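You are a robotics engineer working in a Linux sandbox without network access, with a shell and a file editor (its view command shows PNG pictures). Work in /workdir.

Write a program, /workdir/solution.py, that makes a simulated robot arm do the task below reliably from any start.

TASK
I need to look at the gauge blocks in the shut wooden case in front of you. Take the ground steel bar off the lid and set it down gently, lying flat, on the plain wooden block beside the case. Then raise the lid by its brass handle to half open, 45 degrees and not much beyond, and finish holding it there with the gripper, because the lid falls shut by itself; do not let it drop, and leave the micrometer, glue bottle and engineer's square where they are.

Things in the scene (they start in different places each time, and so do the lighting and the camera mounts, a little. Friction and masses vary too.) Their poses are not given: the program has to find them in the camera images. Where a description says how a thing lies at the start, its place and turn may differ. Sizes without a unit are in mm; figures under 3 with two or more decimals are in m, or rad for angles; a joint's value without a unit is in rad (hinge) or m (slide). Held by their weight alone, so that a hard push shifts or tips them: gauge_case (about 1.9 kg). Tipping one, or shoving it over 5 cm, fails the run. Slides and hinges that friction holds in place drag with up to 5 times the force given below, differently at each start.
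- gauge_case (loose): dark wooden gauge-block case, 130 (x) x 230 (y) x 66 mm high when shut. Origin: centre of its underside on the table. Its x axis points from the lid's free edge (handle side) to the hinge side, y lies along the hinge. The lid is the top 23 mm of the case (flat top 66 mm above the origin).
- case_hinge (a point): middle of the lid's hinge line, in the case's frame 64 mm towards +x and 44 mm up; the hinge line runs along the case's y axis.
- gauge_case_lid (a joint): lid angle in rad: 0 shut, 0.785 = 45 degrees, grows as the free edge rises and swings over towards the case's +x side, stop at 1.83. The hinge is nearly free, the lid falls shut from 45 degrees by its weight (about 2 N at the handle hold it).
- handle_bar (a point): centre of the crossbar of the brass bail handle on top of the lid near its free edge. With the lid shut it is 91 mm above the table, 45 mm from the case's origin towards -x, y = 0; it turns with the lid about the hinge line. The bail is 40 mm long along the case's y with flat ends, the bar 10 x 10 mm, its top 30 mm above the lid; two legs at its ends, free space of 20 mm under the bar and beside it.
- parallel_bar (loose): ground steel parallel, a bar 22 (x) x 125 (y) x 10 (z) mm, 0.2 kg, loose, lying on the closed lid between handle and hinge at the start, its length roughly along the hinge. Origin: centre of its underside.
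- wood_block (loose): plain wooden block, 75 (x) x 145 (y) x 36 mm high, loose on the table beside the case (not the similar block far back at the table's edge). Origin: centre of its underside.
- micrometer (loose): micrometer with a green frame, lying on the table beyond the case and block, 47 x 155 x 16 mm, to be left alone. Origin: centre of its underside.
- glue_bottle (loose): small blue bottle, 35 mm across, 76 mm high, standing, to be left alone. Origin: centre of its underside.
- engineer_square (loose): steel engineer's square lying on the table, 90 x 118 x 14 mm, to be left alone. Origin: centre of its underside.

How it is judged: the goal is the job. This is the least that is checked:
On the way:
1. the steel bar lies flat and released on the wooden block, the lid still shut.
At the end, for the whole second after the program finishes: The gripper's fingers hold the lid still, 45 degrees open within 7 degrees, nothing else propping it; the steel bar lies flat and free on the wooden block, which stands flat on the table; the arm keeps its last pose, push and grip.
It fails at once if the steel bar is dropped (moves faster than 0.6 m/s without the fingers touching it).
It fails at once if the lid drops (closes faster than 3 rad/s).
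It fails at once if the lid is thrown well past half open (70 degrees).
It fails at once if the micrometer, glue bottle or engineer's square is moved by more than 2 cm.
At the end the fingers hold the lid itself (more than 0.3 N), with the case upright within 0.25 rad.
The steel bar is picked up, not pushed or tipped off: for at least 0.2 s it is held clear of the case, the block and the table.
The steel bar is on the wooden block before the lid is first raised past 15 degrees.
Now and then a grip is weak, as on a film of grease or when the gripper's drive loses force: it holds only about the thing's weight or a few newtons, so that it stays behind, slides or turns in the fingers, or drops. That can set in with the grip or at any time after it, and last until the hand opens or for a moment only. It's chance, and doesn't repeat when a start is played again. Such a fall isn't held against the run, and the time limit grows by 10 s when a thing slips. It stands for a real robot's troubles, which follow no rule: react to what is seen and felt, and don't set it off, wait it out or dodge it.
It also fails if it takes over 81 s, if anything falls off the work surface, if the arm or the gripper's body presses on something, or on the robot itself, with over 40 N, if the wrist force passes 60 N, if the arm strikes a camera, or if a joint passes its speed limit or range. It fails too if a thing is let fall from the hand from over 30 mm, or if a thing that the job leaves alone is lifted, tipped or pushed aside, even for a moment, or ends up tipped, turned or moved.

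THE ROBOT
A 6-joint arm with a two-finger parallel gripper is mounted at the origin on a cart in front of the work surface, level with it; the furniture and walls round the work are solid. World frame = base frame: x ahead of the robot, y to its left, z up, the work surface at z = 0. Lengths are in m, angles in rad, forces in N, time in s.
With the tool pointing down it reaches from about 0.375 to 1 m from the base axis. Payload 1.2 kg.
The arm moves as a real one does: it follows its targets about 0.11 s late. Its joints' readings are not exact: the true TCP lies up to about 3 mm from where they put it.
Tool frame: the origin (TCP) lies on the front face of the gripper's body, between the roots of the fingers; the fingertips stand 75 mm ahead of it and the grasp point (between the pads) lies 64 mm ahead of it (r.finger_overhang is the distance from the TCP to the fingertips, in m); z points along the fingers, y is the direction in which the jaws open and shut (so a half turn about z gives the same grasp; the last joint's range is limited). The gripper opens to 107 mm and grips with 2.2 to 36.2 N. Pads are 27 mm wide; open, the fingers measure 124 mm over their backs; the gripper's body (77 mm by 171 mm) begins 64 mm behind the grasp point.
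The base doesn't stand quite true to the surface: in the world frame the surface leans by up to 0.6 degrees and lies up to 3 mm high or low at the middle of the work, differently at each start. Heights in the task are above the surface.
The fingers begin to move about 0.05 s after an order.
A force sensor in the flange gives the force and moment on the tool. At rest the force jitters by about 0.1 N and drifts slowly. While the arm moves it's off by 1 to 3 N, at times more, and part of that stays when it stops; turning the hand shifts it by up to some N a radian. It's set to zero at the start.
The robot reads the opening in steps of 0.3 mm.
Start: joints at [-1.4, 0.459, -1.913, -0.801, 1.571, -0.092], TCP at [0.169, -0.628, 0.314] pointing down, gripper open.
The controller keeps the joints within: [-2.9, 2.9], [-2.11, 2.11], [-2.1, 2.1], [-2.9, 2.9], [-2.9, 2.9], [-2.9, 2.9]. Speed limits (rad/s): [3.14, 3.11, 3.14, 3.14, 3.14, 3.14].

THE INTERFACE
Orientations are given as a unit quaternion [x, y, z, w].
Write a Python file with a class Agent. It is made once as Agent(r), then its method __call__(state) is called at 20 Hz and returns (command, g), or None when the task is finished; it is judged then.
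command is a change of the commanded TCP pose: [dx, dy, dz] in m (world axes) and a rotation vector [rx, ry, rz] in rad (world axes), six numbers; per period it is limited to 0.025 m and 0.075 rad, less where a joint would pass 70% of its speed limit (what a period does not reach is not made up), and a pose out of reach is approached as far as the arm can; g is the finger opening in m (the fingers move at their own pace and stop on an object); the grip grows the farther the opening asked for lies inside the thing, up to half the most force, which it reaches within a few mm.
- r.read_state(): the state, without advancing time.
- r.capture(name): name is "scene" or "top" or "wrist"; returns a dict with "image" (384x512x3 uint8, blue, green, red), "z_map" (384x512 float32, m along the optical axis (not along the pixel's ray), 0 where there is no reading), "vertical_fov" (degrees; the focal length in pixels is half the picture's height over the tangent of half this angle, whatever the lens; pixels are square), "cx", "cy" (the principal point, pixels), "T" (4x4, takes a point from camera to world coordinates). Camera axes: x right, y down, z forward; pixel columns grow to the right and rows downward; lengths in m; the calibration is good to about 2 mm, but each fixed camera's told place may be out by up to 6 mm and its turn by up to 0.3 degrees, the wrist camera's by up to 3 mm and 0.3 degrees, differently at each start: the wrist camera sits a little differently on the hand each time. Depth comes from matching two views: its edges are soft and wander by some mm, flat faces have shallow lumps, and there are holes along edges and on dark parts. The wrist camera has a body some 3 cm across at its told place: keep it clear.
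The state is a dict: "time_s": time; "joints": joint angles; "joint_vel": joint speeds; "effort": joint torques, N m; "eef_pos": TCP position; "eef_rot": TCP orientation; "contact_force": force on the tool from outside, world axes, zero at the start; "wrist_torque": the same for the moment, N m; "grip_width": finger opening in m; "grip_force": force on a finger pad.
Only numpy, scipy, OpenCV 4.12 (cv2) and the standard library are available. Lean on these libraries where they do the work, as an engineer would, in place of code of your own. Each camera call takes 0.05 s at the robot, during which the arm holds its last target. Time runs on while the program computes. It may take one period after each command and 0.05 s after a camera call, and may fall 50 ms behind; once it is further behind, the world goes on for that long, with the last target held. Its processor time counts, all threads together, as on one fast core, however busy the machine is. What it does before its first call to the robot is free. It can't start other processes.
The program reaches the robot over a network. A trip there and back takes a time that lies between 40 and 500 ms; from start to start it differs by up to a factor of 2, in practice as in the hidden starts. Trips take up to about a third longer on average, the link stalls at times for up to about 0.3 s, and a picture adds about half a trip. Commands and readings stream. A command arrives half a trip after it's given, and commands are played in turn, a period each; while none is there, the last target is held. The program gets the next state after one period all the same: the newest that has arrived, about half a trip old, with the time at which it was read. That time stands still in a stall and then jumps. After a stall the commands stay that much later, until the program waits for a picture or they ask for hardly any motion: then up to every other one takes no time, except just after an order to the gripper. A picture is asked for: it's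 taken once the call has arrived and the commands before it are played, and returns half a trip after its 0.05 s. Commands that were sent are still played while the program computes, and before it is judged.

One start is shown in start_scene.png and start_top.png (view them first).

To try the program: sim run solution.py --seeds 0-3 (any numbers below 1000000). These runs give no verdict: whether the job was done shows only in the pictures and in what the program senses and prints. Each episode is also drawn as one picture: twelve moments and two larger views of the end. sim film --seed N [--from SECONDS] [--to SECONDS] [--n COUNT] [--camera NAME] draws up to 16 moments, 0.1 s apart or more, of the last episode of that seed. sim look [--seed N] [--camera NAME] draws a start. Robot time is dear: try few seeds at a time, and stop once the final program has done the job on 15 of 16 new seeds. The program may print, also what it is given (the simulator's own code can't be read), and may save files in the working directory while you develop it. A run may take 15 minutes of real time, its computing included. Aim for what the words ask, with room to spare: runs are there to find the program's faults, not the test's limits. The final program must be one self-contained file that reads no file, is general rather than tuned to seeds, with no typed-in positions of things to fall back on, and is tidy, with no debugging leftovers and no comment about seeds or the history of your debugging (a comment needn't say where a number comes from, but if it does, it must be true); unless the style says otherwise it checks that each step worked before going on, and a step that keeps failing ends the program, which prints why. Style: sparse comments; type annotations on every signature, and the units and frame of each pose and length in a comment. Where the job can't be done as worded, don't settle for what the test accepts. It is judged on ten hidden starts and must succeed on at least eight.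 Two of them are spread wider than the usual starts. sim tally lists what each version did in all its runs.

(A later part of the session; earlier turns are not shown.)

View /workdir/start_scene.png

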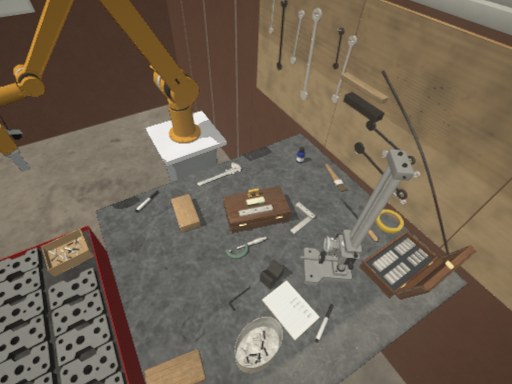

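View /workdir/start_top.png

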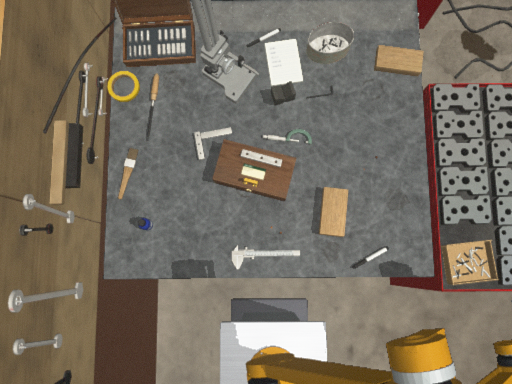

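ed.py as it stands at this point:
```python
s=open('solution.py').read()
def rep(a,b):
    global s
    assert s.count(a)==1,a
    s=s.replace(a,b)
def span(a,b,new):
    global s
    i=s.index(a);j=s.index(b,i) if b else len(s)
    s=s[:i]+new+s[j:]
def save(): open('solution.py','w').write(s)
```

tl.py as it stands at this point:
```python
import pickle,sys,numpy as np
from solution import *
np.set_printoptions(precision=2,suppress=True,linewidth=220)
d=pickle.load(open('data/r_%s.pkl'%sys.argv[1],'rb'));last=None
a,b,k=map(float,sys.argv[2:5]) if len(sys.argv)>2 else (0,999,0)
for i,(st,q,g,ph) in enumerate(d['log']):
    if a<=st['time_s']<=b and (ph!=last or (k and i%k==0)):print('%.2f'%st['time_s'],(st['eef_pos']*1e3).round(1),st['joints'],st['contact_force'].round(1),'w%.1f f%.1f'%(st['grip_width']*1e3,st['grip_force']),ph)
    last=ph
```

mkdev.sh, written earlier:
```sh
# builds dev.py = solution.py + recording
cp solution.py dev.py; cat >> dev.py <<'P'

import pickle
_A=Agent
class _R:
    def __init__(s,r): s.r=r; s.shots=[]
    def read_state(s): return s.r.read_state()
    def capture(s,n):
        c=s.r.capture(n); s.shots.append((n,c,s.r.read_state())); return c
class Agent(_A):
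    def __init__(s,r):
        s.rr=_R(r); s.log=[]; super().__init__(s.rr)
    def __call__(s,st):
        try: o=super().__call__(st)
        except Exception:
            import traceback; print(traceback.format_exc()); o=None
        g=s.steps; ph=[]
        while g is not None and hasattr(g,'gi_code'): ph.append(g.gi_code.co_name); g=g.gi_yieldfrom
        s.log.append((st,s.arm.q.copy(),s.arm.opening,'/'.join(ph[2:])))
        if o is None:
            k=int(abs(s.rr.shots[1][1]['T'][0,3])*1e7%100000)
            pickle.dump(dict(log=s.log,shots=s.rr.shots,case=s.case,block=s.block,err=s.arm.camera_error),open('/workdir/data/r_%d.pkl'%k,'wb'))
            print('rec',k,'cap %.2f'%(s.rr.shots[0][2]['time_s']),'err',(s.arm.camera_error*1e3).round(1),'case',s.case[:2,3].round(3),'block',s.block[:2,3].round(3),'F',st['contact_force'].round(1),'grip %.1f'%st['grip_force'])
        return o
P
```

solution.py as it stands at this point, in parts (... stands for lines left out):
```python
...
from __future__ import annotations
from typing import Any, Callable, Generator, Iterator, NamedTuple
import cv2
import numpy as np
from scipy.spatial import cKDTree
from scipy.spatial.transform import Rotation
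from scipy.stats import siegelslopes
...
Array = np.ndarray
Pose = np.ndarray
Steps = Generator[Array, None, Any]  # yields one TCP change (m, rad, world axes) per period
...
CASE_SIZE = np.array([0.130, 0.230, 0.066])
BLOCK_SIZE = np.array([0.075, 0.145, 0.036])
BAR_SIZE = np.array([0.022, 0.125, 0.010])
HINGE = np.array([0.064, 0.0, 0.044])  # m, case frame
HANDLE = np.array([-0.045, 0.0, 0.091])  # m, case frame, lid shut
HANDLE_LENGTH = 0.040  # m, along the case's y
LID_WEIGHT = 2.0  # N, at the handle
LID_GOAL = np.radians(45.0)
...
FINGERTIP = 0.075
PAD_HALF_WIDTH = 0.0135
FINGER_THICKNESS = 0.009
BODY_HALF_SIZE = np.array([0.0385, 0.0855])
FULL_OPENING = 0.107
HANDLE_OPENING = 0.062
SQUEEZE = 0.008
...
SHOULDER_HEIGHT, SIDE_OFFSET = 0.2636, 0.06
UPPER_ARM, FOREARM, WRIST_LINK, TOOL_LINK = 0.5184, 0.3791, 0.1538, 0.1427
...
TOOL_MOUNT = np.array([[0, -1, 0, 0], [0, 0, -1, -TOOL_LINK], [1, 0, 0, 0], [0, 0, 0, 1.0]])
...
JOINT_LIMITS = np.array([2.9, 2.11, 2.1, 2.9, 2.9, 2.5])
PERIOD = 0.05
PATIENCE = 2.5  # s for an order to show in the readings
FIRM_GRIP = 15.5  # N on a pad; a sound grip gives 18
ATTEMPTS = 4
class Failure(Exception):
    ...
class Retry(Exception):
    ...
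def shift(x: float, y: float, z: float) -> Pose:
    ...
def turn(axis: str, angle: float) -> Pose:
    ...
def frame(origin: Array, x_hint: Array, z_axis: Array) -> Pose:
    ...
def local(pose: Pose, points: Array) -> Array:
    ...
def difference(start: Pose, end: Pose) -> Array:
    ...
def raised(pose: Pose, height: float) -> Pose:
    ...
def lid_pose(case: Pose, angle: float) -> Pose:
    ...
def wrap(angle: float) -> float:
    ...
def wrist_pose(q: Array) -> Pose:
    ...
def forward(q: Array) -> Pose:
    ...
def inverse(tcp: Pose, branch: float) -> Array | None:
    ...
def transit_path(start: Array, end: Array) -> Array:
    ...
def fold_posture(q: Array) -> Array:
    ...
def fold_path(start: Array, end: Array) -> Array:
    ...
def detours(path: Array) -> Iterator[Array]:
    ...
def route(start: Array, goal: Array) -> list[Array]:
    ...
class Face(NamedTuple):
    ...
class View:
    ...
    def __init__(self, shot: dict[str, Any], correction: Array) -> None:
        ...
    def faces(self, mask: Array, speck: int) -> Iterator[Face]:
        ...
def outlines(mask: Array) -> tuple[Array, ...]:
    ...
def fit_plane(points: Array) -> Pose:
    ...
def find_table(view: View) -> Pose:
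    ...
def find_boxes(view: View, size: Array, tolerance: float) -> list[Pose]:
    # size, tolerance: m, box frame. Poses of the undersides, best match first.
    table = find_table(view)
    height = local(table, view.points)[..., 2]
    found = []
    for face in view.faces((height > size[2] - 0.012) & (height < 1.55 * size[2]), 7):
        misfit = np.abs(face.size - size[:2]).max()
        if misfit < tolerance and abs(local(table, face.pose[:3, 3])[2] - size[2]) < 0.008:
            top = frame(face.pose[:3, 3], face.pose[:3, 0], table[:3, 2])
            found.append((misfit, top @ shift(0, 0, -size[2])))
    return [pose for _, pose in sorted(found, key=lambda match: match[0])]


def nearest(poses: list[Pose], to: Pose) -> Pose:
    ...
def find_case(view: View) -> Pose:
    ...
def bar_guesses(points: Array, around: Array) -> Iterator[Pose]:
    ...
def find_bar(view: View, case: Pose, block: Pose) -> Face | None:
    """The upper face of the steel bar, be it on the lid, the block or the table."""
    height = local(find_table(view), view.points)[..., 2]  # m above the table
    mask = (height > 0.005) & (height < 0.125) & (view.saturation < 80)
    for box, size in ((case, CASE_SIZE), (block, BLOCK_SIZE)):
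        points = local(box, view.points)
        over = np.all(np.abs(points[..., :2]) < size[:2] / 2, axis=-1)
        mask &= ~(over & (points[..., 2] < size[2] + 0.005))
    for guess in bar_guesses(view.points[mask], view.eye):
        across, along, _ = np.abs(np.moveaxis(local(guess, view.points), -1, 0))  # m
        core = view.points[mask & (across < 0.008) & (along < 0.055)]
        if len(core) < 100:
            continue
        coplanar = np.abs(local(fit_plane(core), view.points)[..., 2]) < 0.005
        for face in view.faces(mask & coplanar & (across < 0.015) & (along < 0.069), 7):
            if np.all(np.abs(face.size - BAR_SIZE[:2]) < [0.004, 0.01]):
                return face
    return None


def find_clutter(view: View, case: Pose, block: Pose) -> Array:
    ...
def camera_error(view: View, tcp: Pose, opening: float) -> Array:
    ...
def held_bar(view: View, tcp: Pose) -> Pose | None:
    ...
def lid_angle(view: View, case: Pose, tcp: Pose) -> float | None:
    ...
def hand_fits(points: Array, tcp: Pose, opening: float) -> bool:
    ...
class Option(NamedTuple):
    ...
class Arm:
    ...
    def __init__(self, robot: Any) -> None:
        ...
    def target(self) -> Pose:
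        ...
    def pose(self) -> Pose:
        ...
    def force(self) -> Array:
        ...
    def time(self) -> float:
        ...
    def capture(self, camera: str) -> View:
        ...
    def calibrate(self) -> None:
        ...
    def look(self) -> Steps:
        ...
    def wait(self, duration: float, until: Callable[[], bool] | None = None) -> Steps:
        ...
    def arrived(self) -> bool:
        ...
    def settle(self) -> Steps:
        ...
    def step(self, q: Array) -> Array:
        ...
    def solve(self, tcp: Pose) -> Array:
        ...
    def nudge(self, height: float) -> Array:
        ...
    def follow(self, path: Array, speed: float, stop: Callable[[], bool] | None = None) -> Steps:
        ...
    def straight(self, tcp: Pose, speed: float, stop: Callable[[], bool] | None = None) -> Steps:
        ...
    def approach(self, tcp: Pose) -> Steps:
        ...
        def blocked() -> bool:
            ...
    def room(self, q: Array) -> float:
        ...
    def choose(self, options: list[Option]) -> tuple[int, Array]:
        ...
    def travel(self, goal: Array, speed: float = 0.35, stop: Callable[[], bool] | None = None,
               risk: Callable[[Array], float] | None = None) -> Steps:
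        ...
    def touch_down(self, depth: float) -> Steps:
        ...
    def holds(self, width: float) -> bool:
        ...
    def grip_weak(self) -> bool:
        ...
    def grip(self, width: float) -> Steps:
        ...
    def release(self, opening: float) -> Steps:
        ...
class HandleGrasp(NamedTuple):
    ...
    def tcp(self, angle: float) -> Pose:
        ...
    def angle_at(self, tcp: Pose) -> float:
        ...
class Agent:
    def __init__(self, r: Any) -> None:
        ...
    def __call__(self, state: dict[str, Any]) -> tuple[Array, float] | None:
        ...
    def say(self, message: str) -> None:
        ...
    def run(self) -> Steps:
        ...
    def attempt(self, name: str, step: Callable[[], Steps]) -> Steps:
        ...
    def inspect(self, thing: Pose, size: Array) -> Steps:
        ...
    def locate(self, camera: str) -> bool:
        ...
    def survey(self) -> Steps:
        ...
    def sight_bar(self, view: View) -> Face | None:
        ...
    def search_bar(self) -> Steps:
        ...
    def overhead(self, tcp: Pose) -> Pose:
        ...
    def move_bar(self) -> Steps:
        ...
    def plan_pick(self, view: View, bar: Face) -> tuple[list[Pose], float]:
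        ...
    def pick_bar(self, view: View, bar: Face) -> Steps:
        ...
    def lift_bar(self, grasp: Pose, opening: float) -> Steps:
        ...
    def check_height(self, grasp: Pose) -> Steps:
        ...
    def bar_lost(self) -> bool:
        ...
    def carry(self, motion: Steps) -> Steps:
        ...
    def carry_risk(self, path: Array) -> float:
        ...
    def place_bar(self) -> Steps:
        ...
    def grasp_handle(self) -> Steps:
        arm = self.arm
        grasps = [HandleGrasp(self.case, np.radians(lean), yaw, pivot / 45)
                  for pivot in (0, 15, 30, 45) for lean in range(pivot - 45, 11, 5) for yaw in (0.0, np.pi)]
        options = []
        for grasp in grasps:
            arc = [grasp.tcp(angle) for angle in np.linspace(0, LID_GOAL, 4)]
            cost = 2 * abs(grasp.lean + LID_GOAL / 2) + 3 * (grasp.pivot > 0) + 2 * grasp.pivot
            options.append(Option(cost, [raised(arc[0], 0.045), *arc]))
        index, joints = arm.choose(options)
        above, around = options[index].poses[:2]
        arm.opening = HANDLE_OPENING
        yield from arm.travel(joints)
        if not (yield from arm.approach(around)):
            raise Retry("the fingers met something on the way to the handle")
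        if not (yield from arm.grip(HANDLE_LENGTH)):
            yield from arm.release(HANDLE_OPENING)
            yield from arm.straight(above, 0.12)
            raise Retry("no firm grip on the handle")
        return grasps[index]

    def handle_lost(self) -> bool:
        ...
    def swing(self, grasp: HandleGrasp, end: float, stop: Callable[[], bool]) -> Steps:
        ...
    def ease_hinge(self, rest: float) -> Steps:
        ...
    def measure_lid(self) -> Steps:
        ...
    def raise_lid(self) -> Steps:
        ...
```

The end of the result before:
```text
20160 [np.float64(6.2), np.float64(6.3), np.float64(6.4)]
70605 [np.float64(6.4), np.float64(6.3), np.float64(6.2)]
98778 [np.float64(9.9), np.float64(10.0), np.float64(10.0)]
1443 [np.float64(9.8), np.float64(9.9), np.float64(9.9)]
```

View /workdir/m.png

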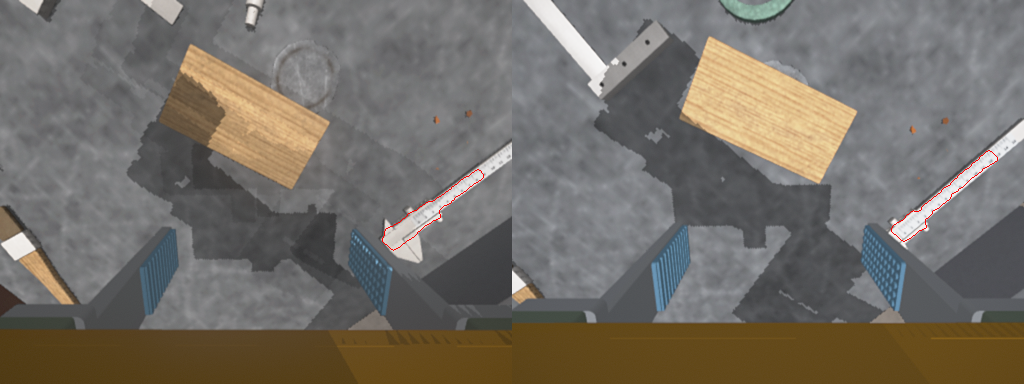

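```bash
cd /workdir; python3 - <<'E'
from ed import *
rep('''    height = local(find_table(view), view.points)[..., 2]  # m above the table
    mask =''','''    table = find_table(view)
    height = local(table, view.points)[..., 2]  # m above the table
    mask =''')
rep('''            if np.all(np.abs(face.size - BAR_SIZE[:2]) < [0.004, 0.01]):
''','''            thick_enough = local(table, face.pose[:3, 3])[2] > BAR_SIZE[2] - 0.0015
            if thick_enough and np.all(np.abs(face.size - BAR_SIZE[:2]) < [0.004, 0.01]):
''')
save()
E
sh mkdev.sh; (cat dev.py; sed -n '/^_B=Agent/,$p' inj.py | sed 's/7<s.n2<22/30<s.n2<45/') > inj2.py; sed 's/for pivot in (0, 15, 30, 45)/for pivot in (45,)/' dev.py > piv.py; sim run inj2.py --seeds 4,7; sim run piv.py --seeds 28
```

```text
seed 4: ran (59.23 s, 0.68 s of it while the program computed)
  peaks (forces smoothed over 0.04 s; joint_speed as a share of its limit): {'wrist_N': 10.04, 'joint_speed': 0.47}
  printed:
    [20.6 s] moving the bar: the bar slipped out of the fingers
    [38.3 s] the bar lies flat on the block, 0 mm off centre
    [47.4 s] raising the lid: the grip gave way with the lid at 0.1 degrees
    [57.9 s] holding the lid at 44.8 degrees
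    rec 64416 cap 0.25 err [ 0.2 -0.7  2.6] case [0.491 0.168] block [ 0.481 -0.197] F [-0.4  0.8  4.3] grip 18.1
seed 7: ran (59.72 s, 0.73 s of it while the program computed)
  peaks (forces smoothed over 0.04 s; joint_speed as a share of its limit): {'wrist_N': 9.31, 'joint_speed': 0.46}
  printed:
    [23.5 s] moving the bar: the bar slipped out of the fingers
    [39.5 s] the bar lies flat on the block, 1 mm off centre
    [48.2 s] raising the lid: the grip gave way with the lid at 0.1 degrees
    [58.3 s] holding the lid at 44.9 degrees
    rec 1443 cap 0.26 err [-0.3 -1.6 -1.1] case [ 0.507 -0.143] block [0.61  0.162] F [-2.2 -4.1 -3. ] grip 18.1
seed 4 drawn, picture: /workdir/pics/film_19_4.png
seed 7 drawn, picture: /workdir/pics/film_19_7.png
2 run
seed 28: ran (43.25 s, 0.38 s of it while the program computed)
  peaks (forces smoothed over 0.04 s; joint_speed as a share of its limit): {'wrist_N': 10.44, 'joint_speed': 0.4}
  printed:
    [29.8 s] the bar lies flat on the block, 1 mm off centre
    [41.9 s] holding the lid at 45.5 degrees
    rec 92733 cap 0.21 err [ 0.9 -2.2  2. ] case [0.543 0.295] block [ 0.487 -0.206] F [-2.7  0.5 -3.9] grip 18.1
seed 28 drawn, picture: /workdir/pics/film_20_28.png
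1 run
```

View /workdir/pics/film_19_4.png

View /workdir/pics/film_20_28.png

```bash
cd /workdir; python3 tl.py 64416 44 48 3; sed -n '/^# -* motion/,$p' solution.py; awk 'length>115' solution.py
```

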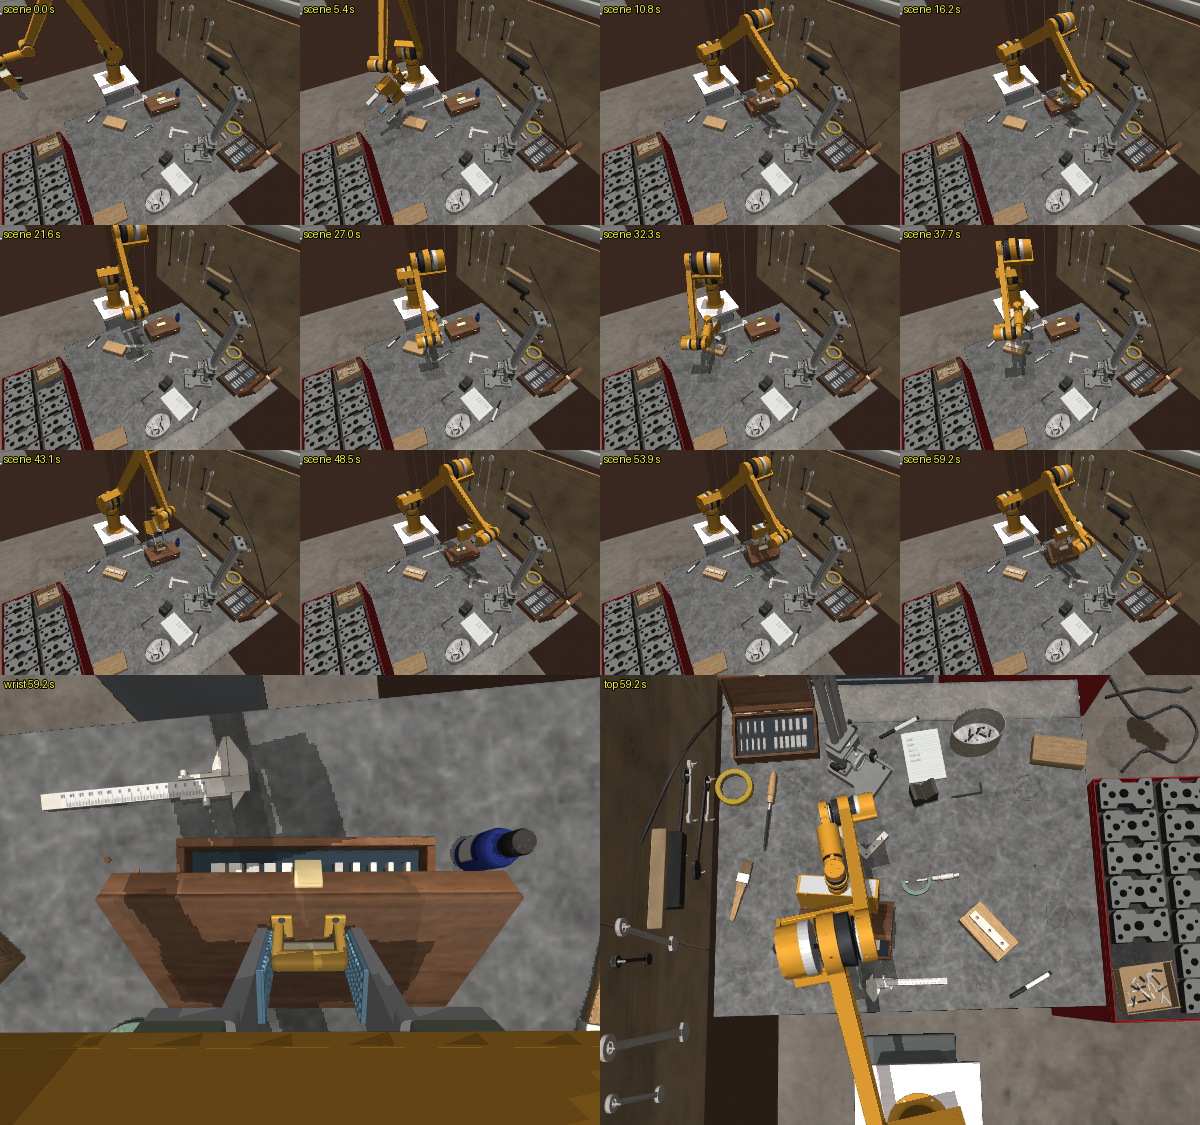

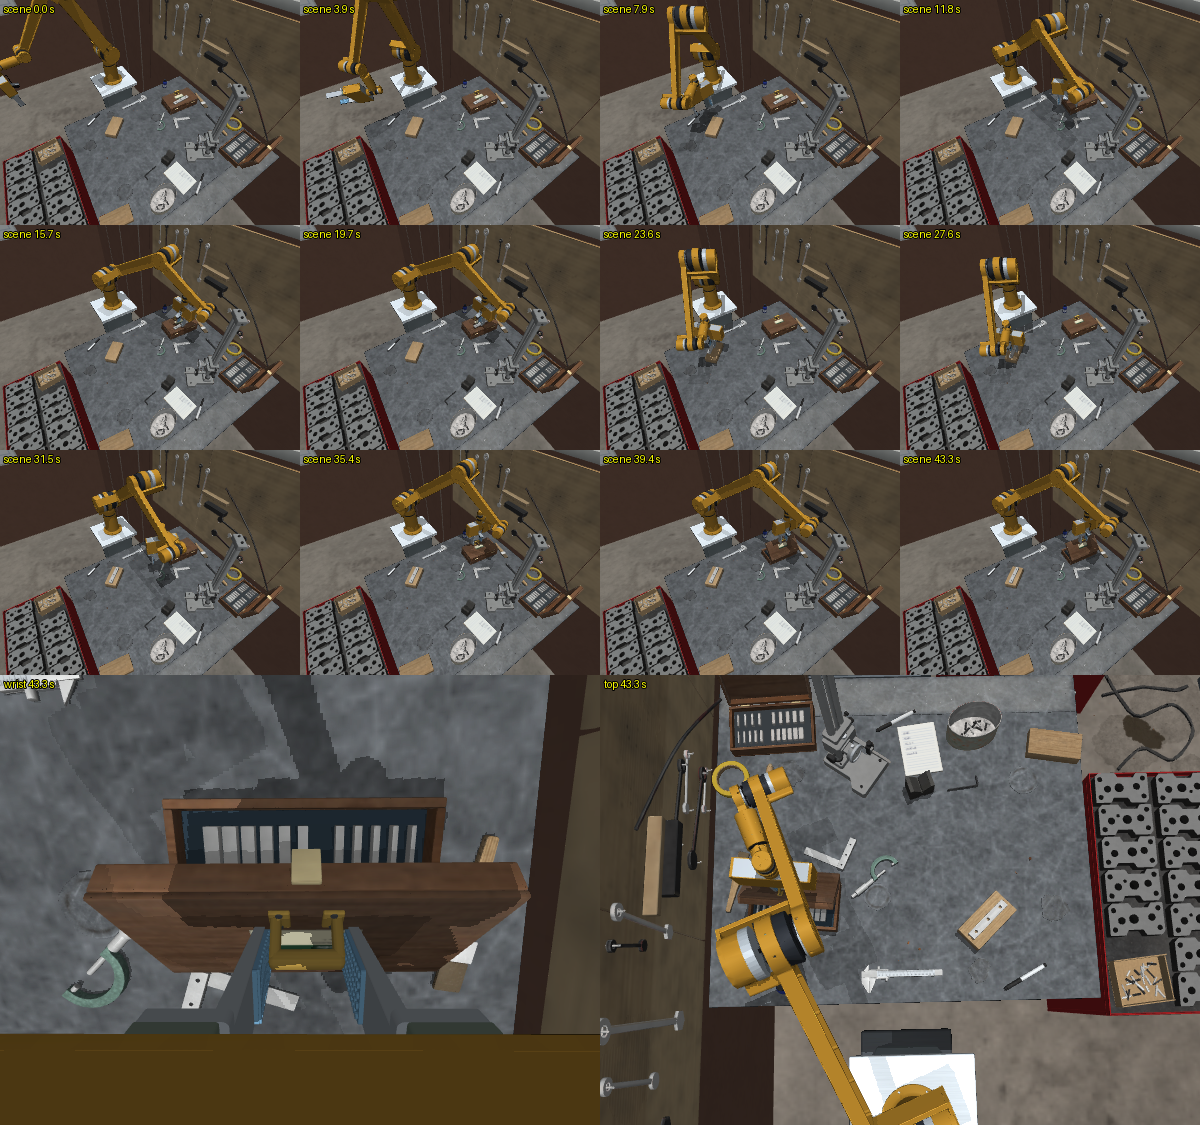

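```text
44.00 [415.4 176.8 149.3] [ 0.33  0.68 -1.92  1.63 -1.36  0.36] [ 2.   5.8 -0.4] w39.7 f18.1 raise_lid/swing/follow
44.15 [415.4 176.8 149.3] [ 0.33  0.68 -1.92  1.63 -1.36  0.36] [ 2.1  6.  -0.7] w39.7 f18.1 raise_lid/swing/follow
44.31 [415.4 176.8 149.4] [ 0.33  0.68 -1.92  1.63 -1.36  0.36] [ 3.8  6.3 -3.2] w39.7 f18.1 raise_lid/swing/follow
44.47 [416.7 176.6 151.4] [ 0.33  0.68 -1.91  1.66 -1.37  0.36] [ 3.8  6.4 -4. ] w39.7 f18.1 raise_lid/swing/follow
44.60 [420.  176.3 155.8] [ 0.32  0.68 -1.88  1.71 -1.38  0.36] [ 4.3  5.3 -2.9] w39.7 f18.1 raise_lid/swing/follow
44.74 [425.1 175.9 161.8] [ 0.31  0.69 -1.85  1.77 -1.4   0.36] [ 2.9  5.7 -3.9] w39.7 f18.1 raise_lid/swing/follow
44.90 [431.4 175.4 168.6] [ 0.3   0.7  -1.8   1.85 -1.43  0.36] [ 2.3  6.7 -3.8] w39.7 f18.1 raise_lid/swing/follow
45.07 [438.4 174.8 175.4] [ 0.29  0.72 -1.76  1.94 -1.45  0.35] [ 3.2  5.7 -4.2] w39.7 f18.1 raise_lid/swing/follow
45.18 [443.5 174.3 179.9] [ 0.28  0.73 -1.72  2.   -1.47  0.35] [ 2.9  5.1 -4. ] w39.7 f18.1 raise_lid/swing/follow
45.36 [451.5 173.6 186.3] [ 0.27  0.75 -1.67  2.08 -1.49  0.34] [ 3.6  5.3 -2.8] w39.7 f18.1 raise_lid/swing/follow
45.51 [458.7 173.  191.4] [ 0.26  0.77 -1.63  2.15 -1.51  0.34] [ 4.   5.  -4.3] w39.7 f18.1 raise_lid/swing/follow
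45.62 [464.  172.5 194.8] [ 0.25  0.78 -1.6   2.21 -1.52  0.33] [ 3.9  5.6 -4.4] w39.7 f18.1 raise_lid/swing/follow
45.80 [472.7 171.3 200.7] [ 0.24  0.81 -1.54  2.3  -1.54  0.32] [ 1.3  2.9 -0.6] w41.5 f0.1 raise_lid/swing/follow
45.91 [478.4 170.7 203.9] [ 0.23  0.83 -1.51  2.35 -1.55  0.31] [1.4 3.9 0.1] w42.0 f0.0 raise_lid/measure_lid/wait
45.96 [481.  170.5 205.2] [ 0.23  0.84 -1.5   2.37 -1.56  0.31] [ 1.2  4.2 -0.3] w42.0 f0.0 raise_lid/measure_lid/wait
46.11 [488.4 169.8 208. ] [ 0.22  0.86 -1.45  2.43 -1.57  0.3 ] [ 1.9  3.7 -0.8] w42.0 f0.0 raise_lid/measure_lid/wait
46.16 [490.  169.7 208.2] [ 0.22  0.86 -1.45  2.44 -1.57  0.3 ] [ 1.4  3.6 -0.4] w42.0 f0.0 raise_lid/swing/follow
46.61 [491.6 170.1 209.1] [ 0.22  0.87 -1.44  2.46 -1.58  0.3 ] [1.4 3.6 0.1] w42.0 f0.0 raise_lid/swing/follow
46.76 [491.7 170.1 209.1] [ 0.22  0.87 -1.44  2.46 -1.58  0.3 ] [1.8 3.6 0.1] w41.2 f0.0 raise_lid/swing/follow
46.90 [491.7 170.1 209.2] [ 0.22  0.87 -1.44  2.46 -1.58  0.3 ] [1.3 4.  0.2] w32.5 f0.0 raise_lid/swing/follow
46.96 [491.8 170.2 209.3] [ 0.22  0.87 -1.44  2.46 -1.58  0.3 ] [ 1.7  3.5 -0.2] w32.3 f0.0 raise_lid/release/wait
47.02 [491.8 170.3 209.3] [ 0.22  0.87 -1.44  2.45 -1.58  0.3 ] [1.5 3.7 0.2] w32.0 f0.0 raise_lid/release/wait
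47.21 [491.5 170.4 209.2] [ 0.22  0.87 -1.44  2.45 -1.58  0.3 ] [ 1.8  3.  -0. ] w32.8 f0.0 raise_lid/release/wait
47.27 [491.4 170.4 209.2] [ 0.22  0.87 -1.44  2.45 -1.58  0.3 ] [ 1.8  2.9 -0.4] w40.6 f0.0 raise_lid/release/wait
47.40 [491.4 170.4 209.1] [ 0.22  0.87 -1.44  2.45 -1.58  0.3 ] [1.7 2.8 0.1] w59.9 f0.0 raise_lid/inspect/travel/follow
47.51 [491.4 170.4 209.1] [ 0.22  0.87 -1.44  2.45 -1.58  0.3 ] [ 1.1  2.7 -0.3] w61.6 f0.0 raise_lid/inspect/travel/follow
47.64 [491.3 170.4 209.1] [ 0.22  0.87 -1.44  2.45 -1.58  0.3 ] [ 1.2  2.7 -0. ] w61.9 f0.0 raise_lid/inspect/travel/follow
47.82 [491.5 170.4 209.2] [ 0.22  0.87 -1.44  2.45 -1.58  0.3 ] [ 1.4  3.1 -0.4] w70.6 f0.0 raise_lid/inspect/travel/follow
47.97 [500.6 171.2 213.5] [ 0.21  0.87 -1.41  2.47 -1.58  0.3 ] [ 1.8  3.1 -0.1] w99.6 f0.0 raise_lid/inspect/travel/follow
# ---------------------------------------------------------------- motion

class Option(NamedTuple):
    cost: float
    poses: list[Pose]  # TCP poses, world, that must all be in reach; the arm goes to the first


class Arm:
    """Plans in joint space and streams the result as TCP changes."""

    def __init__(self, robot: Any) -> None:
        self.robot = robot
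        self.state = robot.read_state()
        self.q = np.array(self.state["joints"])  # commanded joints
        self.branch = -1.0  # preferred wrist branch
        self.opening = FULL_OPENING  # m, commanded
        self.camera_error = np.zeros(3)  # m, tool frame
        self.camera_place = np.zeros(3)  # m, tool frame
        self.obstacles = cKDTree(np.empty((0, 3)))  # m, world

    @property
    def target(self) -> Pose:
        return forward(self.q)

    @property
    def pose(self) -> Pose:
        pose = shift(*self.state["eef_pos"])
        pose[:3, :3] = Rotation.from_quat(self.state["eef_rot"]).as_matrix()
        return pose

    @property
    def force(self) -> Array:
        return np.array(self.state["contact_force"])

    @property
    def time(self) -> float:
        return self.state["time_s"]

    def capture(self, camera: str) -> View:
        shot = self.robot.capture(camera)
        self.state = self.robot.read_state()
        return View(shot, -self.pose[:3, :3] @ self.camera_error if camera == "wrist" else np.zeros(3))

    def calibrate(self) -> None:
        view = self.capture("wrist")
        self.camera_place = local(self.pose, view.eye)
        self.camera_error[:2] = camera_error(view, self.pose, self.state["grip_width"])

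    def look(self) -> Steps:
        yield from self.wait(0.3)
        view = self.capture("wrist")
        yield from self.settle()
        return view

    def wait(self, duration: float, until: Callable[[], bool] | None = None) -> Steps:
        for _ in range(round(duration / PERIOD)):
            if until and until():
                return True
            yield np.zeros(6)
        return False

    def arrived(self) -> bool:
        error = difference(self.pose, self.target)
        return np.linalg.norm(error[:3]) < 0.0005 and np.linalg.norm(error[3:]) < 0.004

    def settle(self) -> Steps:
        """Wait for the arm in free space, and make up any motion that the controller left out."""
        goal = self.q
        for _ in range(3):
            if (yield from self.wait(PATIENCE, self.arrived)):
                return
            self.q = np.array(self.state["joints"])
            yield from self.follow(np.linspace(self.q, goal, 10), 0.05)
        raise Failure("the arm does not reach its target")

    def step(self, q: Array) -> Array:
        change = difference(self.target, forward(q))
        self.q = q
        return change

    def solve(self, tcp: Pose) -> Array:
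        q = inverse(tcp, np.sign(self.q[4]))
        if q is None:
            raise Failure(f"the pose at {tcp[:3, 3].round(3)} is out of reach")
        return q

    def nudge(self, height: float) -> Array:
        # height: m, world z.
        return self.step(self.solve(raised(self.target, height)))

    def follow(self, path: Array, speed: float, stop: Callable[[], bool] | None = None) -> Steps:
        # speed: m/s of the TCP. Returns False if stop() cut the move short.
        poses = [forward(q) for q in path]
        changes = np.array([difference(a, b) for a, b in zip(poses, poses[1:])])
        durations = np.max([np.linalg.norm(changes[:, :3], axis=1) / speed,
                            np.linalg.norm(changes[:, 3:], axis=1) / 1.3,
                            np.abs(np.diff(path, axis=0)).max(axis=1) / 1.5], axis=0)
        times = np.r_[0, np.cumsum(durations + 1e-9)]
        if times[-1] < 1e-3:
            return True
        pace = np.convolve(np.ones(int(np.ceil(times[-1] / PERIOD))), np.hanning(11)[1:-1])
        progress, brake = 0.0, 1.0
        for stride in pace / pace.sum() * times[-1]:
            if brake < 1 or (stop and stop()):
                brake -= 0.25
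            if brake <= 0:
                break
            progress += stride * brake
            yield self.step(np.array([np.interp(progress, times, joint) for joint in path.T]))
        return brake == 1

    def straight(self, tcp: Pose, speed: float, stop: Callable[[], bool] | None = None) -> Steps:
        start = self.target
        change = difference(start, tcp)
        path = [self.q]
        for share in np.linspace(0, 1, 12)[1:]:
            pose = shift(*(start[:3, 3] + share * change[:3]))
            pose[:3, :3] = Rotation.from_rotvec(share * change[3:]).as_matrix() @ start[:3, :3]
            path.append(self.solve(pose))
        return (yield from self.follow(np.array(path), speed, stop))

    def approach(self, tcp: Pose) -> Steps:
        """Move straight to a pose; back out and return False if something is in the way."""
        start, rest = self.target, self.force

        def blocked() -> bool:
            return np.linalg.norm(self.force - rest) > 14

        if (yield from self.straight(tcp, 0.07, blocked)):
            done = yield from self.wait(PATIENCE, lambda: self.arrived() or blocked())
            if done and not blocked():
                return True
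        yield from self.straight(start, 0.07)
        yield from self.settle()
        return False

    def room(self, q: Array) -> float:
        # Distance (m) from the cores of the wrist and the hand to the nearest tall thing.
        wrist, tcp = wrist_pose(q), forward(q)
        hand = [(0, -0.05, -0.03), (0, 0.05, -0.03), (0, 0, -0.18), self.camera_place]  # m, tool frame
        cores = [wrist @ shift(0, y, 0) for y in (0, -0.055, -0.11)] + [tcp @ shift(*spot) for spot in hand]
        return self.obstacles.query(np.array(cores)[:, :3, 3], k=[5], distance_upper_bound=0.1)[0].min()

    def choose(self, options: list[Option]) -> tuple[int, Array]:
        """The option that is handiest and best clear of limits and furniture, and its first joints."""
        ranked = []
        for branch in (1.0, -1.0):
            for index, option in enumerate(options):
                joints = [inverse(pose, branch) for pose in option.poses]
                if any(q is None for q in joints):
                    continue
                margin = (JOINT_LIMITS - np.abs(joints)).min()
                if margin < 0.015:
                    continue
                cost = (option.cost + 0.6 * np.abs(joints[0] - self.q).max() + 12 * (branch != self.branch)
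                        + 20 * max(0.15 - margin, 0) + 800 * max(0.065 - min(map(self.room, joints)), 0))
                ranked.append((cost, index, joints[0]))
        if not ranked:
            raise Failure("the next step is out of the arm's reach")
        return min(ranked, key=lambda entry: entry[0])[1:]

    def travel(self, goal: Array, speed: float = 0.35, stop: Callable[[], bool] | None = None,
               risk: Callable[[Array], float] | None = None) -> Steps:
        # speed: m/s of the TCP. risk, if given, rates joint paths and the least risky is taken.
        self.branch = np.sign(goal[4])
        paths = route(self.q, goal)
        if risk and len(paths) == 1:
            paths = [min(detours(paths[0]), key=risk)]
        for path in paths:
            if not (yield from self.follow(path, speed, stop)):
                return False
        return True

    def touch_down(self, depth: float) -> Steps:
        # Creep down by up to depth (m, world z) to a contact. The target never leads the measured
        # pose by more than `lead` (m), which bounds the force however slow the link is.
        lead, stride = 0.0013, 0.0002
        floor = self.target[2, 3] - depth
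        rest, pressed = self.force[2], set()
        for _ in range(round(12 / PERIOD)):
            ahead = self.pose[2, 3] - self.target[2, 3]
            pressed = pressed | {self.time} if self.force[2] - rest > 2.8 else set()
            if len(pressed) >= 3:
                yield self.nudge(ahead)
                return True
            if self.pose[2, 3] < floor:
                break
            yield self.nudge(-np.clip(lead - ahead, 0, stride))
        return False

    def holds(self, width: float) -> bool:
        # width: m, between the pads.
        return abs(self.state["grip_width"] - width) < 0.004

    def grip_weak(self) -> bool:
        return self.state["grip_force"] < FIRM_GRIP

    def grip(self, width: float) -> Steps:
        # width: m, of the thing between the pads. Returns whether it is held firmly.
        self.opening = width - SQUEEZE
        return (yield from self.wait(PATIENCE, lambda: self.holds(width) and not self.grip_weak()))

    def release(self, opening: float) -> Steps:
        # opening: m, between the pads.
        self.opening = opening
        if not (yield from self.wait(PATIENCE, lambda: self.state["grip_width"] > opening - 0.003)):
            raise Failure("the gripper does not open")


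# ---------------------------------------------------------------- the job

class HandleGrasp(NamedTuple):
    """A pinch on the bail's flat ends, so that the jaws lie along the hinge."""
    case: Pose  # world
    lean: float  # rad about the case's y, lid shut
    yaw: float  # rad, 0 or a half turn
    pivot: float  # share of the lid's turn that the bail makes between the pads

    def tcp(self, angle: float) -> Pose:
        steepest = max(abs(self.lean), abs(self.lean - self.pivot * LID_GOAL))
        past = (0.018 - PAD_HALF_WIDTH * np.sin(steepest)) / np.cos(steepest)  # m, tips beyond the crossbar
        return (lid_pose(self.case, angle) @ shift(*HANDLE) @ turn("y", self.lean - self.pivot * angle)
                @ turn("z", self.yaw) @ turn("x", np.pi) @ shift(0, 0, past - FINGERTIP))

    def angle_at(self, tcp: Pose) -> float:
        angles = np.linspace(0, LID_GOAL, 181)
        return min(angles, key=lambda angle: np.linalg.norm((self.tcp(angle) - tcp)[:3, 3]))


class Agent:
    def __init__(self, r: Any) -> None:
        self.arm = Arm(r)
        self.case: Pose  # world, centre of the underside
        self.block: Pose  # world, centre of the underside
        self.clutter: cKDTree  # m, world x and y
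        self.bar_spot: Pose | None = None  # world, where the bar last left the hand
        self.sighting: tuple[View, Face] | None = None
        self.height_checked = False
        self.steps = self.run()

    def __call__(self, state: dict[str, Any]) -> tuple[Array, float] | None:
        self.arm.state = state
        command = next(self.steps, None)
        return None if command is None else (command, self.arm.opening)

    def say(self, message: str) -> None:
        print(f"[{self.arm.time:4.1f} s] {message}")

    def run(self) -> Steps:
        try:
            self.arm.calibrate()
            yield from self.attempt("finding the case and the block", self.survey)
            yield from self.attempt("moving the bar", self.move_bar)
            yield from self.attempt("raising the lid", self.raise_lid)
        except Failure as failure:
            self.say(f"stopped: {failure}")

    def attempt(self, name: str, step: Callable[[], Steps]) -> Steps:
        for _ in range(ATTEMPTS):
            try:
                return (yield from step())
            except Retry as trouble:
                reason = str(trouble)
                self.say(f"{name}: {reason}")
        raise Failure(f"{name} failed {ATTEMPTS} times, last because {reason}")

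    def inspect(self, thing: Pose, size: Array) -> Steps:
        # Look down on a box of this size (m, its own frame), clear of the open fingers.
        outward = shift(*thing[:3, 3]) @ shift(0, 0, size[2]) @ turn("z", np.arctan2(thing[1, 3], thing[0, 3]))
        options = []
        for yaw in np.linspace(0, 2 * np.pi, 24, endpoint=False):
            half = (abs(np.cos(yaw)) * size[0] + abs(np.sin(yaw)) * size[1]) / 2 + 0.025  # m, tool x
            height = max(size[2] + half / np.tan(np.radians(20)), 0.3)  # m, camera above the table
            tcp = (thing @ shift(0, 0, height) @ turn("z", yaw) @ turn("x", np.pi)
                   @ shift(*-self.arm.camera_place))
            for slant in (0.0, 0.12, 0.24):
                slanted = outward @ turn("y", -slant) @ np.linalg.inv(outward) @ tcp
                options.append(Option(10 * height + 4 * slant, [slanted]))
        self.arm.opening = FULL_OPENING
        yield from self.arm.travel(self.arm.choose(options)[1])
        return (yield from self.arm.look())

    def locate(self, camera: str) -> bool:
        view = self.arm.capture(camera)
        blocks = find_boxes(view, BLOCK_SIZE, 0.025)
        cases = find_boxes(view, CASE_SIZE, 0.03)
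        if not cases or not blocks:
            return False
        self.case = cases[0]
        # The look-alike block lies far back, the right one about level with the case.
        self.block = min(blocks, key=lambda block: np.hypot(*((block - self.case)[:2, 3] * [1, 0.3])))
        tall = view.points[(view.points[..., 2] > 0.14) & (view.points[..., 0] > 0.35)]
        self.arm.obstacles = cKDTree(tall[::2])
        return True

    def survey(self) -> Steps:
        if not (self.locate("top") or self.locate("scene")):
            raise Retry("the fixed cameras do not show both of them")
        block_view = yield from self.inspect(self.block, BLOCK_SIZE)
        blocks = find_boxes(block_view, BLOCK_SIZE, 0.015)
        if not blocks:
            raise Retry("the wrist camera does not confirm the block")
        self.block = nearest(blocks, self.block)
        case_view = yield from self.inspect(self.case, CASE_SIZE)
        self.case = find_case(case_view)
        self.clutter = cKDTree(np.vstack([find_clutter(view, self.case, self.block)
                                          for view in (block_view, case_view)]))
        self.sight_bar(case_view)

    def sight_bar(self, view: View) -> Face | None:
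        bar = find_bar(view, self.case, self.block)
        self.sighting = None if bar is None else (view, bar)
        return bar

    def search_bar(self) -> Steps:
        places = [(self.case, CASE_SIZE), (self.block, CASE_SIZE)]
        if self.bar_spot is not None:
            places = [(self.bar_spot, np.array([side, side, 0.0])) for side in (0.18, 0.3)] + places
        for place, size in places:
            if self.sighting is None:
                self.sight_bar((yield from self.inspect(place, size)))
        if self.sighting is None:
            raise Retry("the steel bar was not found lying on its broad side")
        sighting, self.sighting = self.sighting, None
        return sighting

    def overhead(self, tcp: Pose) -> Pose:
        """The pose above this one at which the fingertips, and the bar, clear the handle."""
        tips = (tcp @ shift(0, 0, FINGERTIP))[2, 3]  # m, world z
        return raised(tcp, max(self.case[2, 3] + HANDLE[2] + 0.022 - tips, 0.0))

    def move_bar(self) -> Steps:
        view, bar = yield from self.search_bar()
        yield from self.pick_bar(view, bar)
        yield from self.place_bar()
        view = yield from self.inspect(self.block, BLOCK_SIZE)
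        self.block = nearest(find_boxes(view, BLOCK_SIZE, 0.008) or [self.block], self.block)
        bar = self.sight_bar(view)
        if bar is None:
            raise Retry("the bar is not seen on the block")
        top = BLOCK_SIZE[2] + BAR_SIZE[2]  # m, block frame
        ends = np.array([local(self.block, (bar.pose @ shift(0, y, 0))[:3, 3]) for y in (-0.055, 0.055)])
        if np.any(np.abs(ends - [0, 0, top]) > [*BLOCK_SIZE[:2] / 2 - 0.005, 0.003]):
            raise Retry("the bar does not lie flat within the block")
        self.say(f"the bar lies flat on the block, {np.hypot(*ends.mean(axis=0)[:2]) * 1e3:.0f} mm off centre")

    def plan_pick(self, view: View, bar: Face) -> tuple[list[Pose], float]:
        # TCP poses with the fingertips level with the bar's underside, and the opening (m).
        beside = cv2.dilate(bar.mask.astype(np.uint8), np.ones((5, 5), np.uint8)) == 0
        others = view.points[beside & (view.points[..., 2] < 0.12)]
        for along in (0.0, 0.01, -0.01, 0.02, -0.02, 0.03, -0.03):  # m from the bar's middle
            grasps = [bar.pose @ shift(0, along, FINGERTIP - BAR_SIZE[2]) @ turn("z", yaw) @ turn("x", np.pi)
                      for yaw in (np.pi / 2, -np.pi / 2)]
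            for opening in (0.042, 0.032):
                if hand_fits(others, grasps[0], opening):
                    return grasps, opening
        raise Retry("there is no room for the fingers beside the bar")

    def pick_bar(self, view: View, bar: Face) -> Steps:
        arm = self.arm
        # The narrow face gives a poor normal, so it is taken from the table unless the bar leans.
        up, along = self.case[:3, 2], bar.pose[:3, 1]
        level = abs(along @ up) < 0.04
        bar = bar._replace(pose=frame(bar.pose[:3, 3], np.cross(along, up),
                                      up if level else up - along * (along @ up)))
        grasps, opening = self.plan_pick(view, bar)
        index, joints = arm.choose([Option(0.0, [self.overhead(grasp), grasp]) for grasp in grasps])
        grasp = grasps[index]
        arm.opening = opening
        yield from arm.travel(joints)
        if level and not self.height_checked:
            grasp = yield from self.check_height(grasp)
        if not (yield from arm.approach(raised(grasp, 0.001))):
            raise Retry("the fingers met something on the way to the bar")
        self.bar_spot = shift(*grasp[:2, 3], 0)
        if not (yield from arm.grip(BAR_SIZE[0])):
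            yield from arm.release(opening)
            yield from arm.straight(self.overhead(grasp), 0.12)
            raise Retry("no firm grip on the bar")
        yield from self.lift_bar(grasp, opening)

    def lift_bar(self, grasp: Pose, opening: float) -> Steps:
        # If the grip weakens, put the bar back and open to `opening` (m) rather than carry it off.
        arm = self.arm
        if (yield from arm.straight(self.overhead(grasp), 0.06, arm.grip_weak)):
            return
        height = arm.target[2, 3] - grasp[2, 3]  # m, world z
        if height > 0.003 and not self.bar_lost():
            if (yield from arm.approach(raised(grasp, min(height, BAR_SIZE[2])))) and not self.bar_lost():
                yield from arm.touch_down(0.012)
        yield from arm.release(opening)
        yield from arm.straight(self.overhead(grasp), 0.12)
        raise Retry("the grip on the bar went weak")

    def check_height(self, grasp: Pose) -> Steps:
        """Feel for the surface beside the bar, and correct all that the camera measured by it."""
        arm = self.arm
        if (yield from arm.approach(raised(grasp, 0.005))) and (yield from arm.touch_down(0.011)):
            error = grasp[2, 3] - arm.target[2, 3]  # m, world z
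            arm.camera_error[2] -= error
            self.case, self.block = raised(self.case, -error), raised(self.block, -error)
            self.height_checked = True
            return raised(grasp, -error)
        yield from arm.straight(self.overhead(grasp), 0.12)
        raise Retry("the lid was not felt where it was seen")

    def bar_lost(self) -> bool:
        held = self.arm.holds(BAR_SIZE[0])
        if held:
            self.bar_spot = shift(*self.arm.pose[:2, 3], 0)
        return not held

    def carry(self, motion: Steps) -> Steps:
        result = yield from motion
        if self.bar_lost():
            yield from self.arm.release(0.036)
            yield from self.arm.straight(self.overhead(self.arm.target), 0.12)
            raise Retry("the bar slipped out of the fingers")
        return result

    def carry_risk(self, path: Array) -> float:
        """The length of the way, counted tenfold where the bar would hang over another thing."""
        bar = np.array([[(forward(q) @ shift(x, 0, 0))[:2, 3] for x in (-0.05, 0, 0.05)] for q in path])
        gap = self.clutter.query(bar, k=[8], distance_upper_bound=0.1)[0].min(axis=(1, 2))  # m
        return np.linalg.norm(np.diff(bar[:, 1], axis=0), axis=1) @ np.where(gap[1:] < 0.04, 10, 1)

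    def place_bar(self) -> Steps:
        arm = self.arm
        # Where the bar's upper face is to be: world, axes as the tool's.
        seats = [self.block @ shift(0, 0, BLOCK_SIZE[2] + BAR_SIZE[2]) @ turn("z", yaw) @ turn("x", np.pi)
                 for yaw in (np.pi / 2, -np.pi / 2)]
        places = [seat @ shift(0, 0, BAR_SIZE[2] - FINGERTIP) for seat in seats]
        index, joints = arm.choose([Option(0.0, [self.overhead(place), place]) for place in places])
        place = places[index]
        yield from self.carry(arm.travel(joints, 0.22, self.bar_lost, self.carry_risk))
        for _ in range(ATTEMPTS):
            yield from self.carry(arm.straight(raised(place, 0.028), 0.1, self.bar_lost))
            view = yield from self.carry(arm.look())
            in_hand = held_bar(view, arm.pose)
            if in_hand is not None:
                levelled = seats[index] @ np.linalg.inv(in_hand)
                place = place if inverse(raised(levelled, 0.028), arm.branch) is None else levelled
            near = yield from self.carry(arm.approach(raised(place, 0.004)))
            if near and (yield from self.carry(arm.touch_down(0.014))):
                break
        else:
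            raise Failure("the block was not felt where it was seen, so the bar is not let go")
        yield arm.nudge(0.0005)
        yield from arm.wait(0.25)
        yield from arm.release(0.04)
        yield from arm.straight(self.overhead(places[index]), 0.15)

    def grasp_handle(self) -> Steps:
        arm = self.arm
        grasps = [HandleGrasp(self.case, np.radians(lean), yaw, pivot / 45)
                  for pivot in (0, 15, 30, 45) for lean in range(pivot - 45, 11, 5) for yaw in (0.0, np.pi)]
        options = []
        for grasp in grasps:
            arc = [grasp.tcp(angle) for angle in np.linspace(0, LID_GOAL, 4)]
            cost = 2 * abs(grasp.lean + LID_GOAL / 2) + 3 * (grasp.pivot > 0) + 2 * grasp.pivot
            options.append(Option(cost, [raised(arc[0], 0.045), *arc]))
        index, joints = arm.choose(options)
        above, around = options[index].poses[:2]
        arm.opening = HANDLE_OPENING
        yield from arm.travel(joints)
        if not (yield from arm.approach(around)):
            raise Retry("the fingers met something on the way to the handle")
        if not (yield from arm.grip(HANDLE_LENGTH)):
            yield from arm.release(HANDLE_OPENING)
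            yield from arm.straight(above, 0.12)
            raise Retry("no firm grip on the handle")
        return grasps[index]

    def handle_lost(self) -> bool:
        return not self.arm.holds(HANDLE_LENGTH)

    def swing(self, grasp: HandleGrasp, end: float, stop: Callable[[], bool]) -> Steps:
        angles = np.linspace(grasp.angle_at(self.arm.target), end, 25)[1:]
        path = [self.arm.q] + [self.arm.solve(grasp.tcp(angle)) for angle in angles]
        return (yield from self.arm.follow(np.array(path), 0.06, stop))

    def ease_hinge(self, rest: float) -> Steps:
        # An arc slightly off the hinge lifts or presses the case. rest: N, world z, with the lid shut.
        for _ in range(5):
            yield from self.arm.wait(0.6)
            strain = self.arm.force[2] - rest + LID_WEIGHT
            if abs(strain) < 4 or self.arm.grip_weak():
                return
            yield self.arm.nudge(0.0004 * np.sign(strain))

    def measure_lid(self) -> Steps:
        for _ in range(ATTEMPTS):
            yield from self.arm.wait(0.25)
            view = self.arm.capture("wrist")
            angle = 0.0 if self.handle_lost() else lid_angle(view, self.case, self.arm.pose)
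            if angle is not None:
                return angle
        raise Failure("the lid's angle cannot be seen")

    def raise_lid(self) -> Steps:
        arm = self.arm
        self.case = find_case((yield from self.inspect(self.case, CASE_SIZE)))
        grasp = yield from self.grasp_handle()
        rest = arm.force[2]
        opened = yield from self.swing(grasp, LID_GOAL, arm.grip_weak)
        angle = yield from self.measure_lid()
        if opened and not arm.grip_weak():
            yield from self.ease_hinge(rest)
            before, angle = angle, (yield from self.measure_lid())
            steady = abs(angle - before) < np.radians(1.5) and not arm.grip_weak()
            if steady and abs(angle - LID_GOAL) < np.radians(3):
                self.say(f"holding the lid at {np.degrees(angle):.1f} degrees")
                return
        reason = "the handle slipped out of the fingers"
        if not self.handle_lost():
            reason = f"the grip gave way with the lid at {np.degrees(angle):.1f} degrees"
            slipped = max(grasp.angle_at(arm.target) - max(angle, 0.0), 0.0)
            yield from self.swing(grasp, slipped, self.handle_lost)
        yield from arm.release(HANDLE_OPENING)
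        yield from arm.straight(self.overhead(arm.target), 0.12)
        raise Retry(reason)
```

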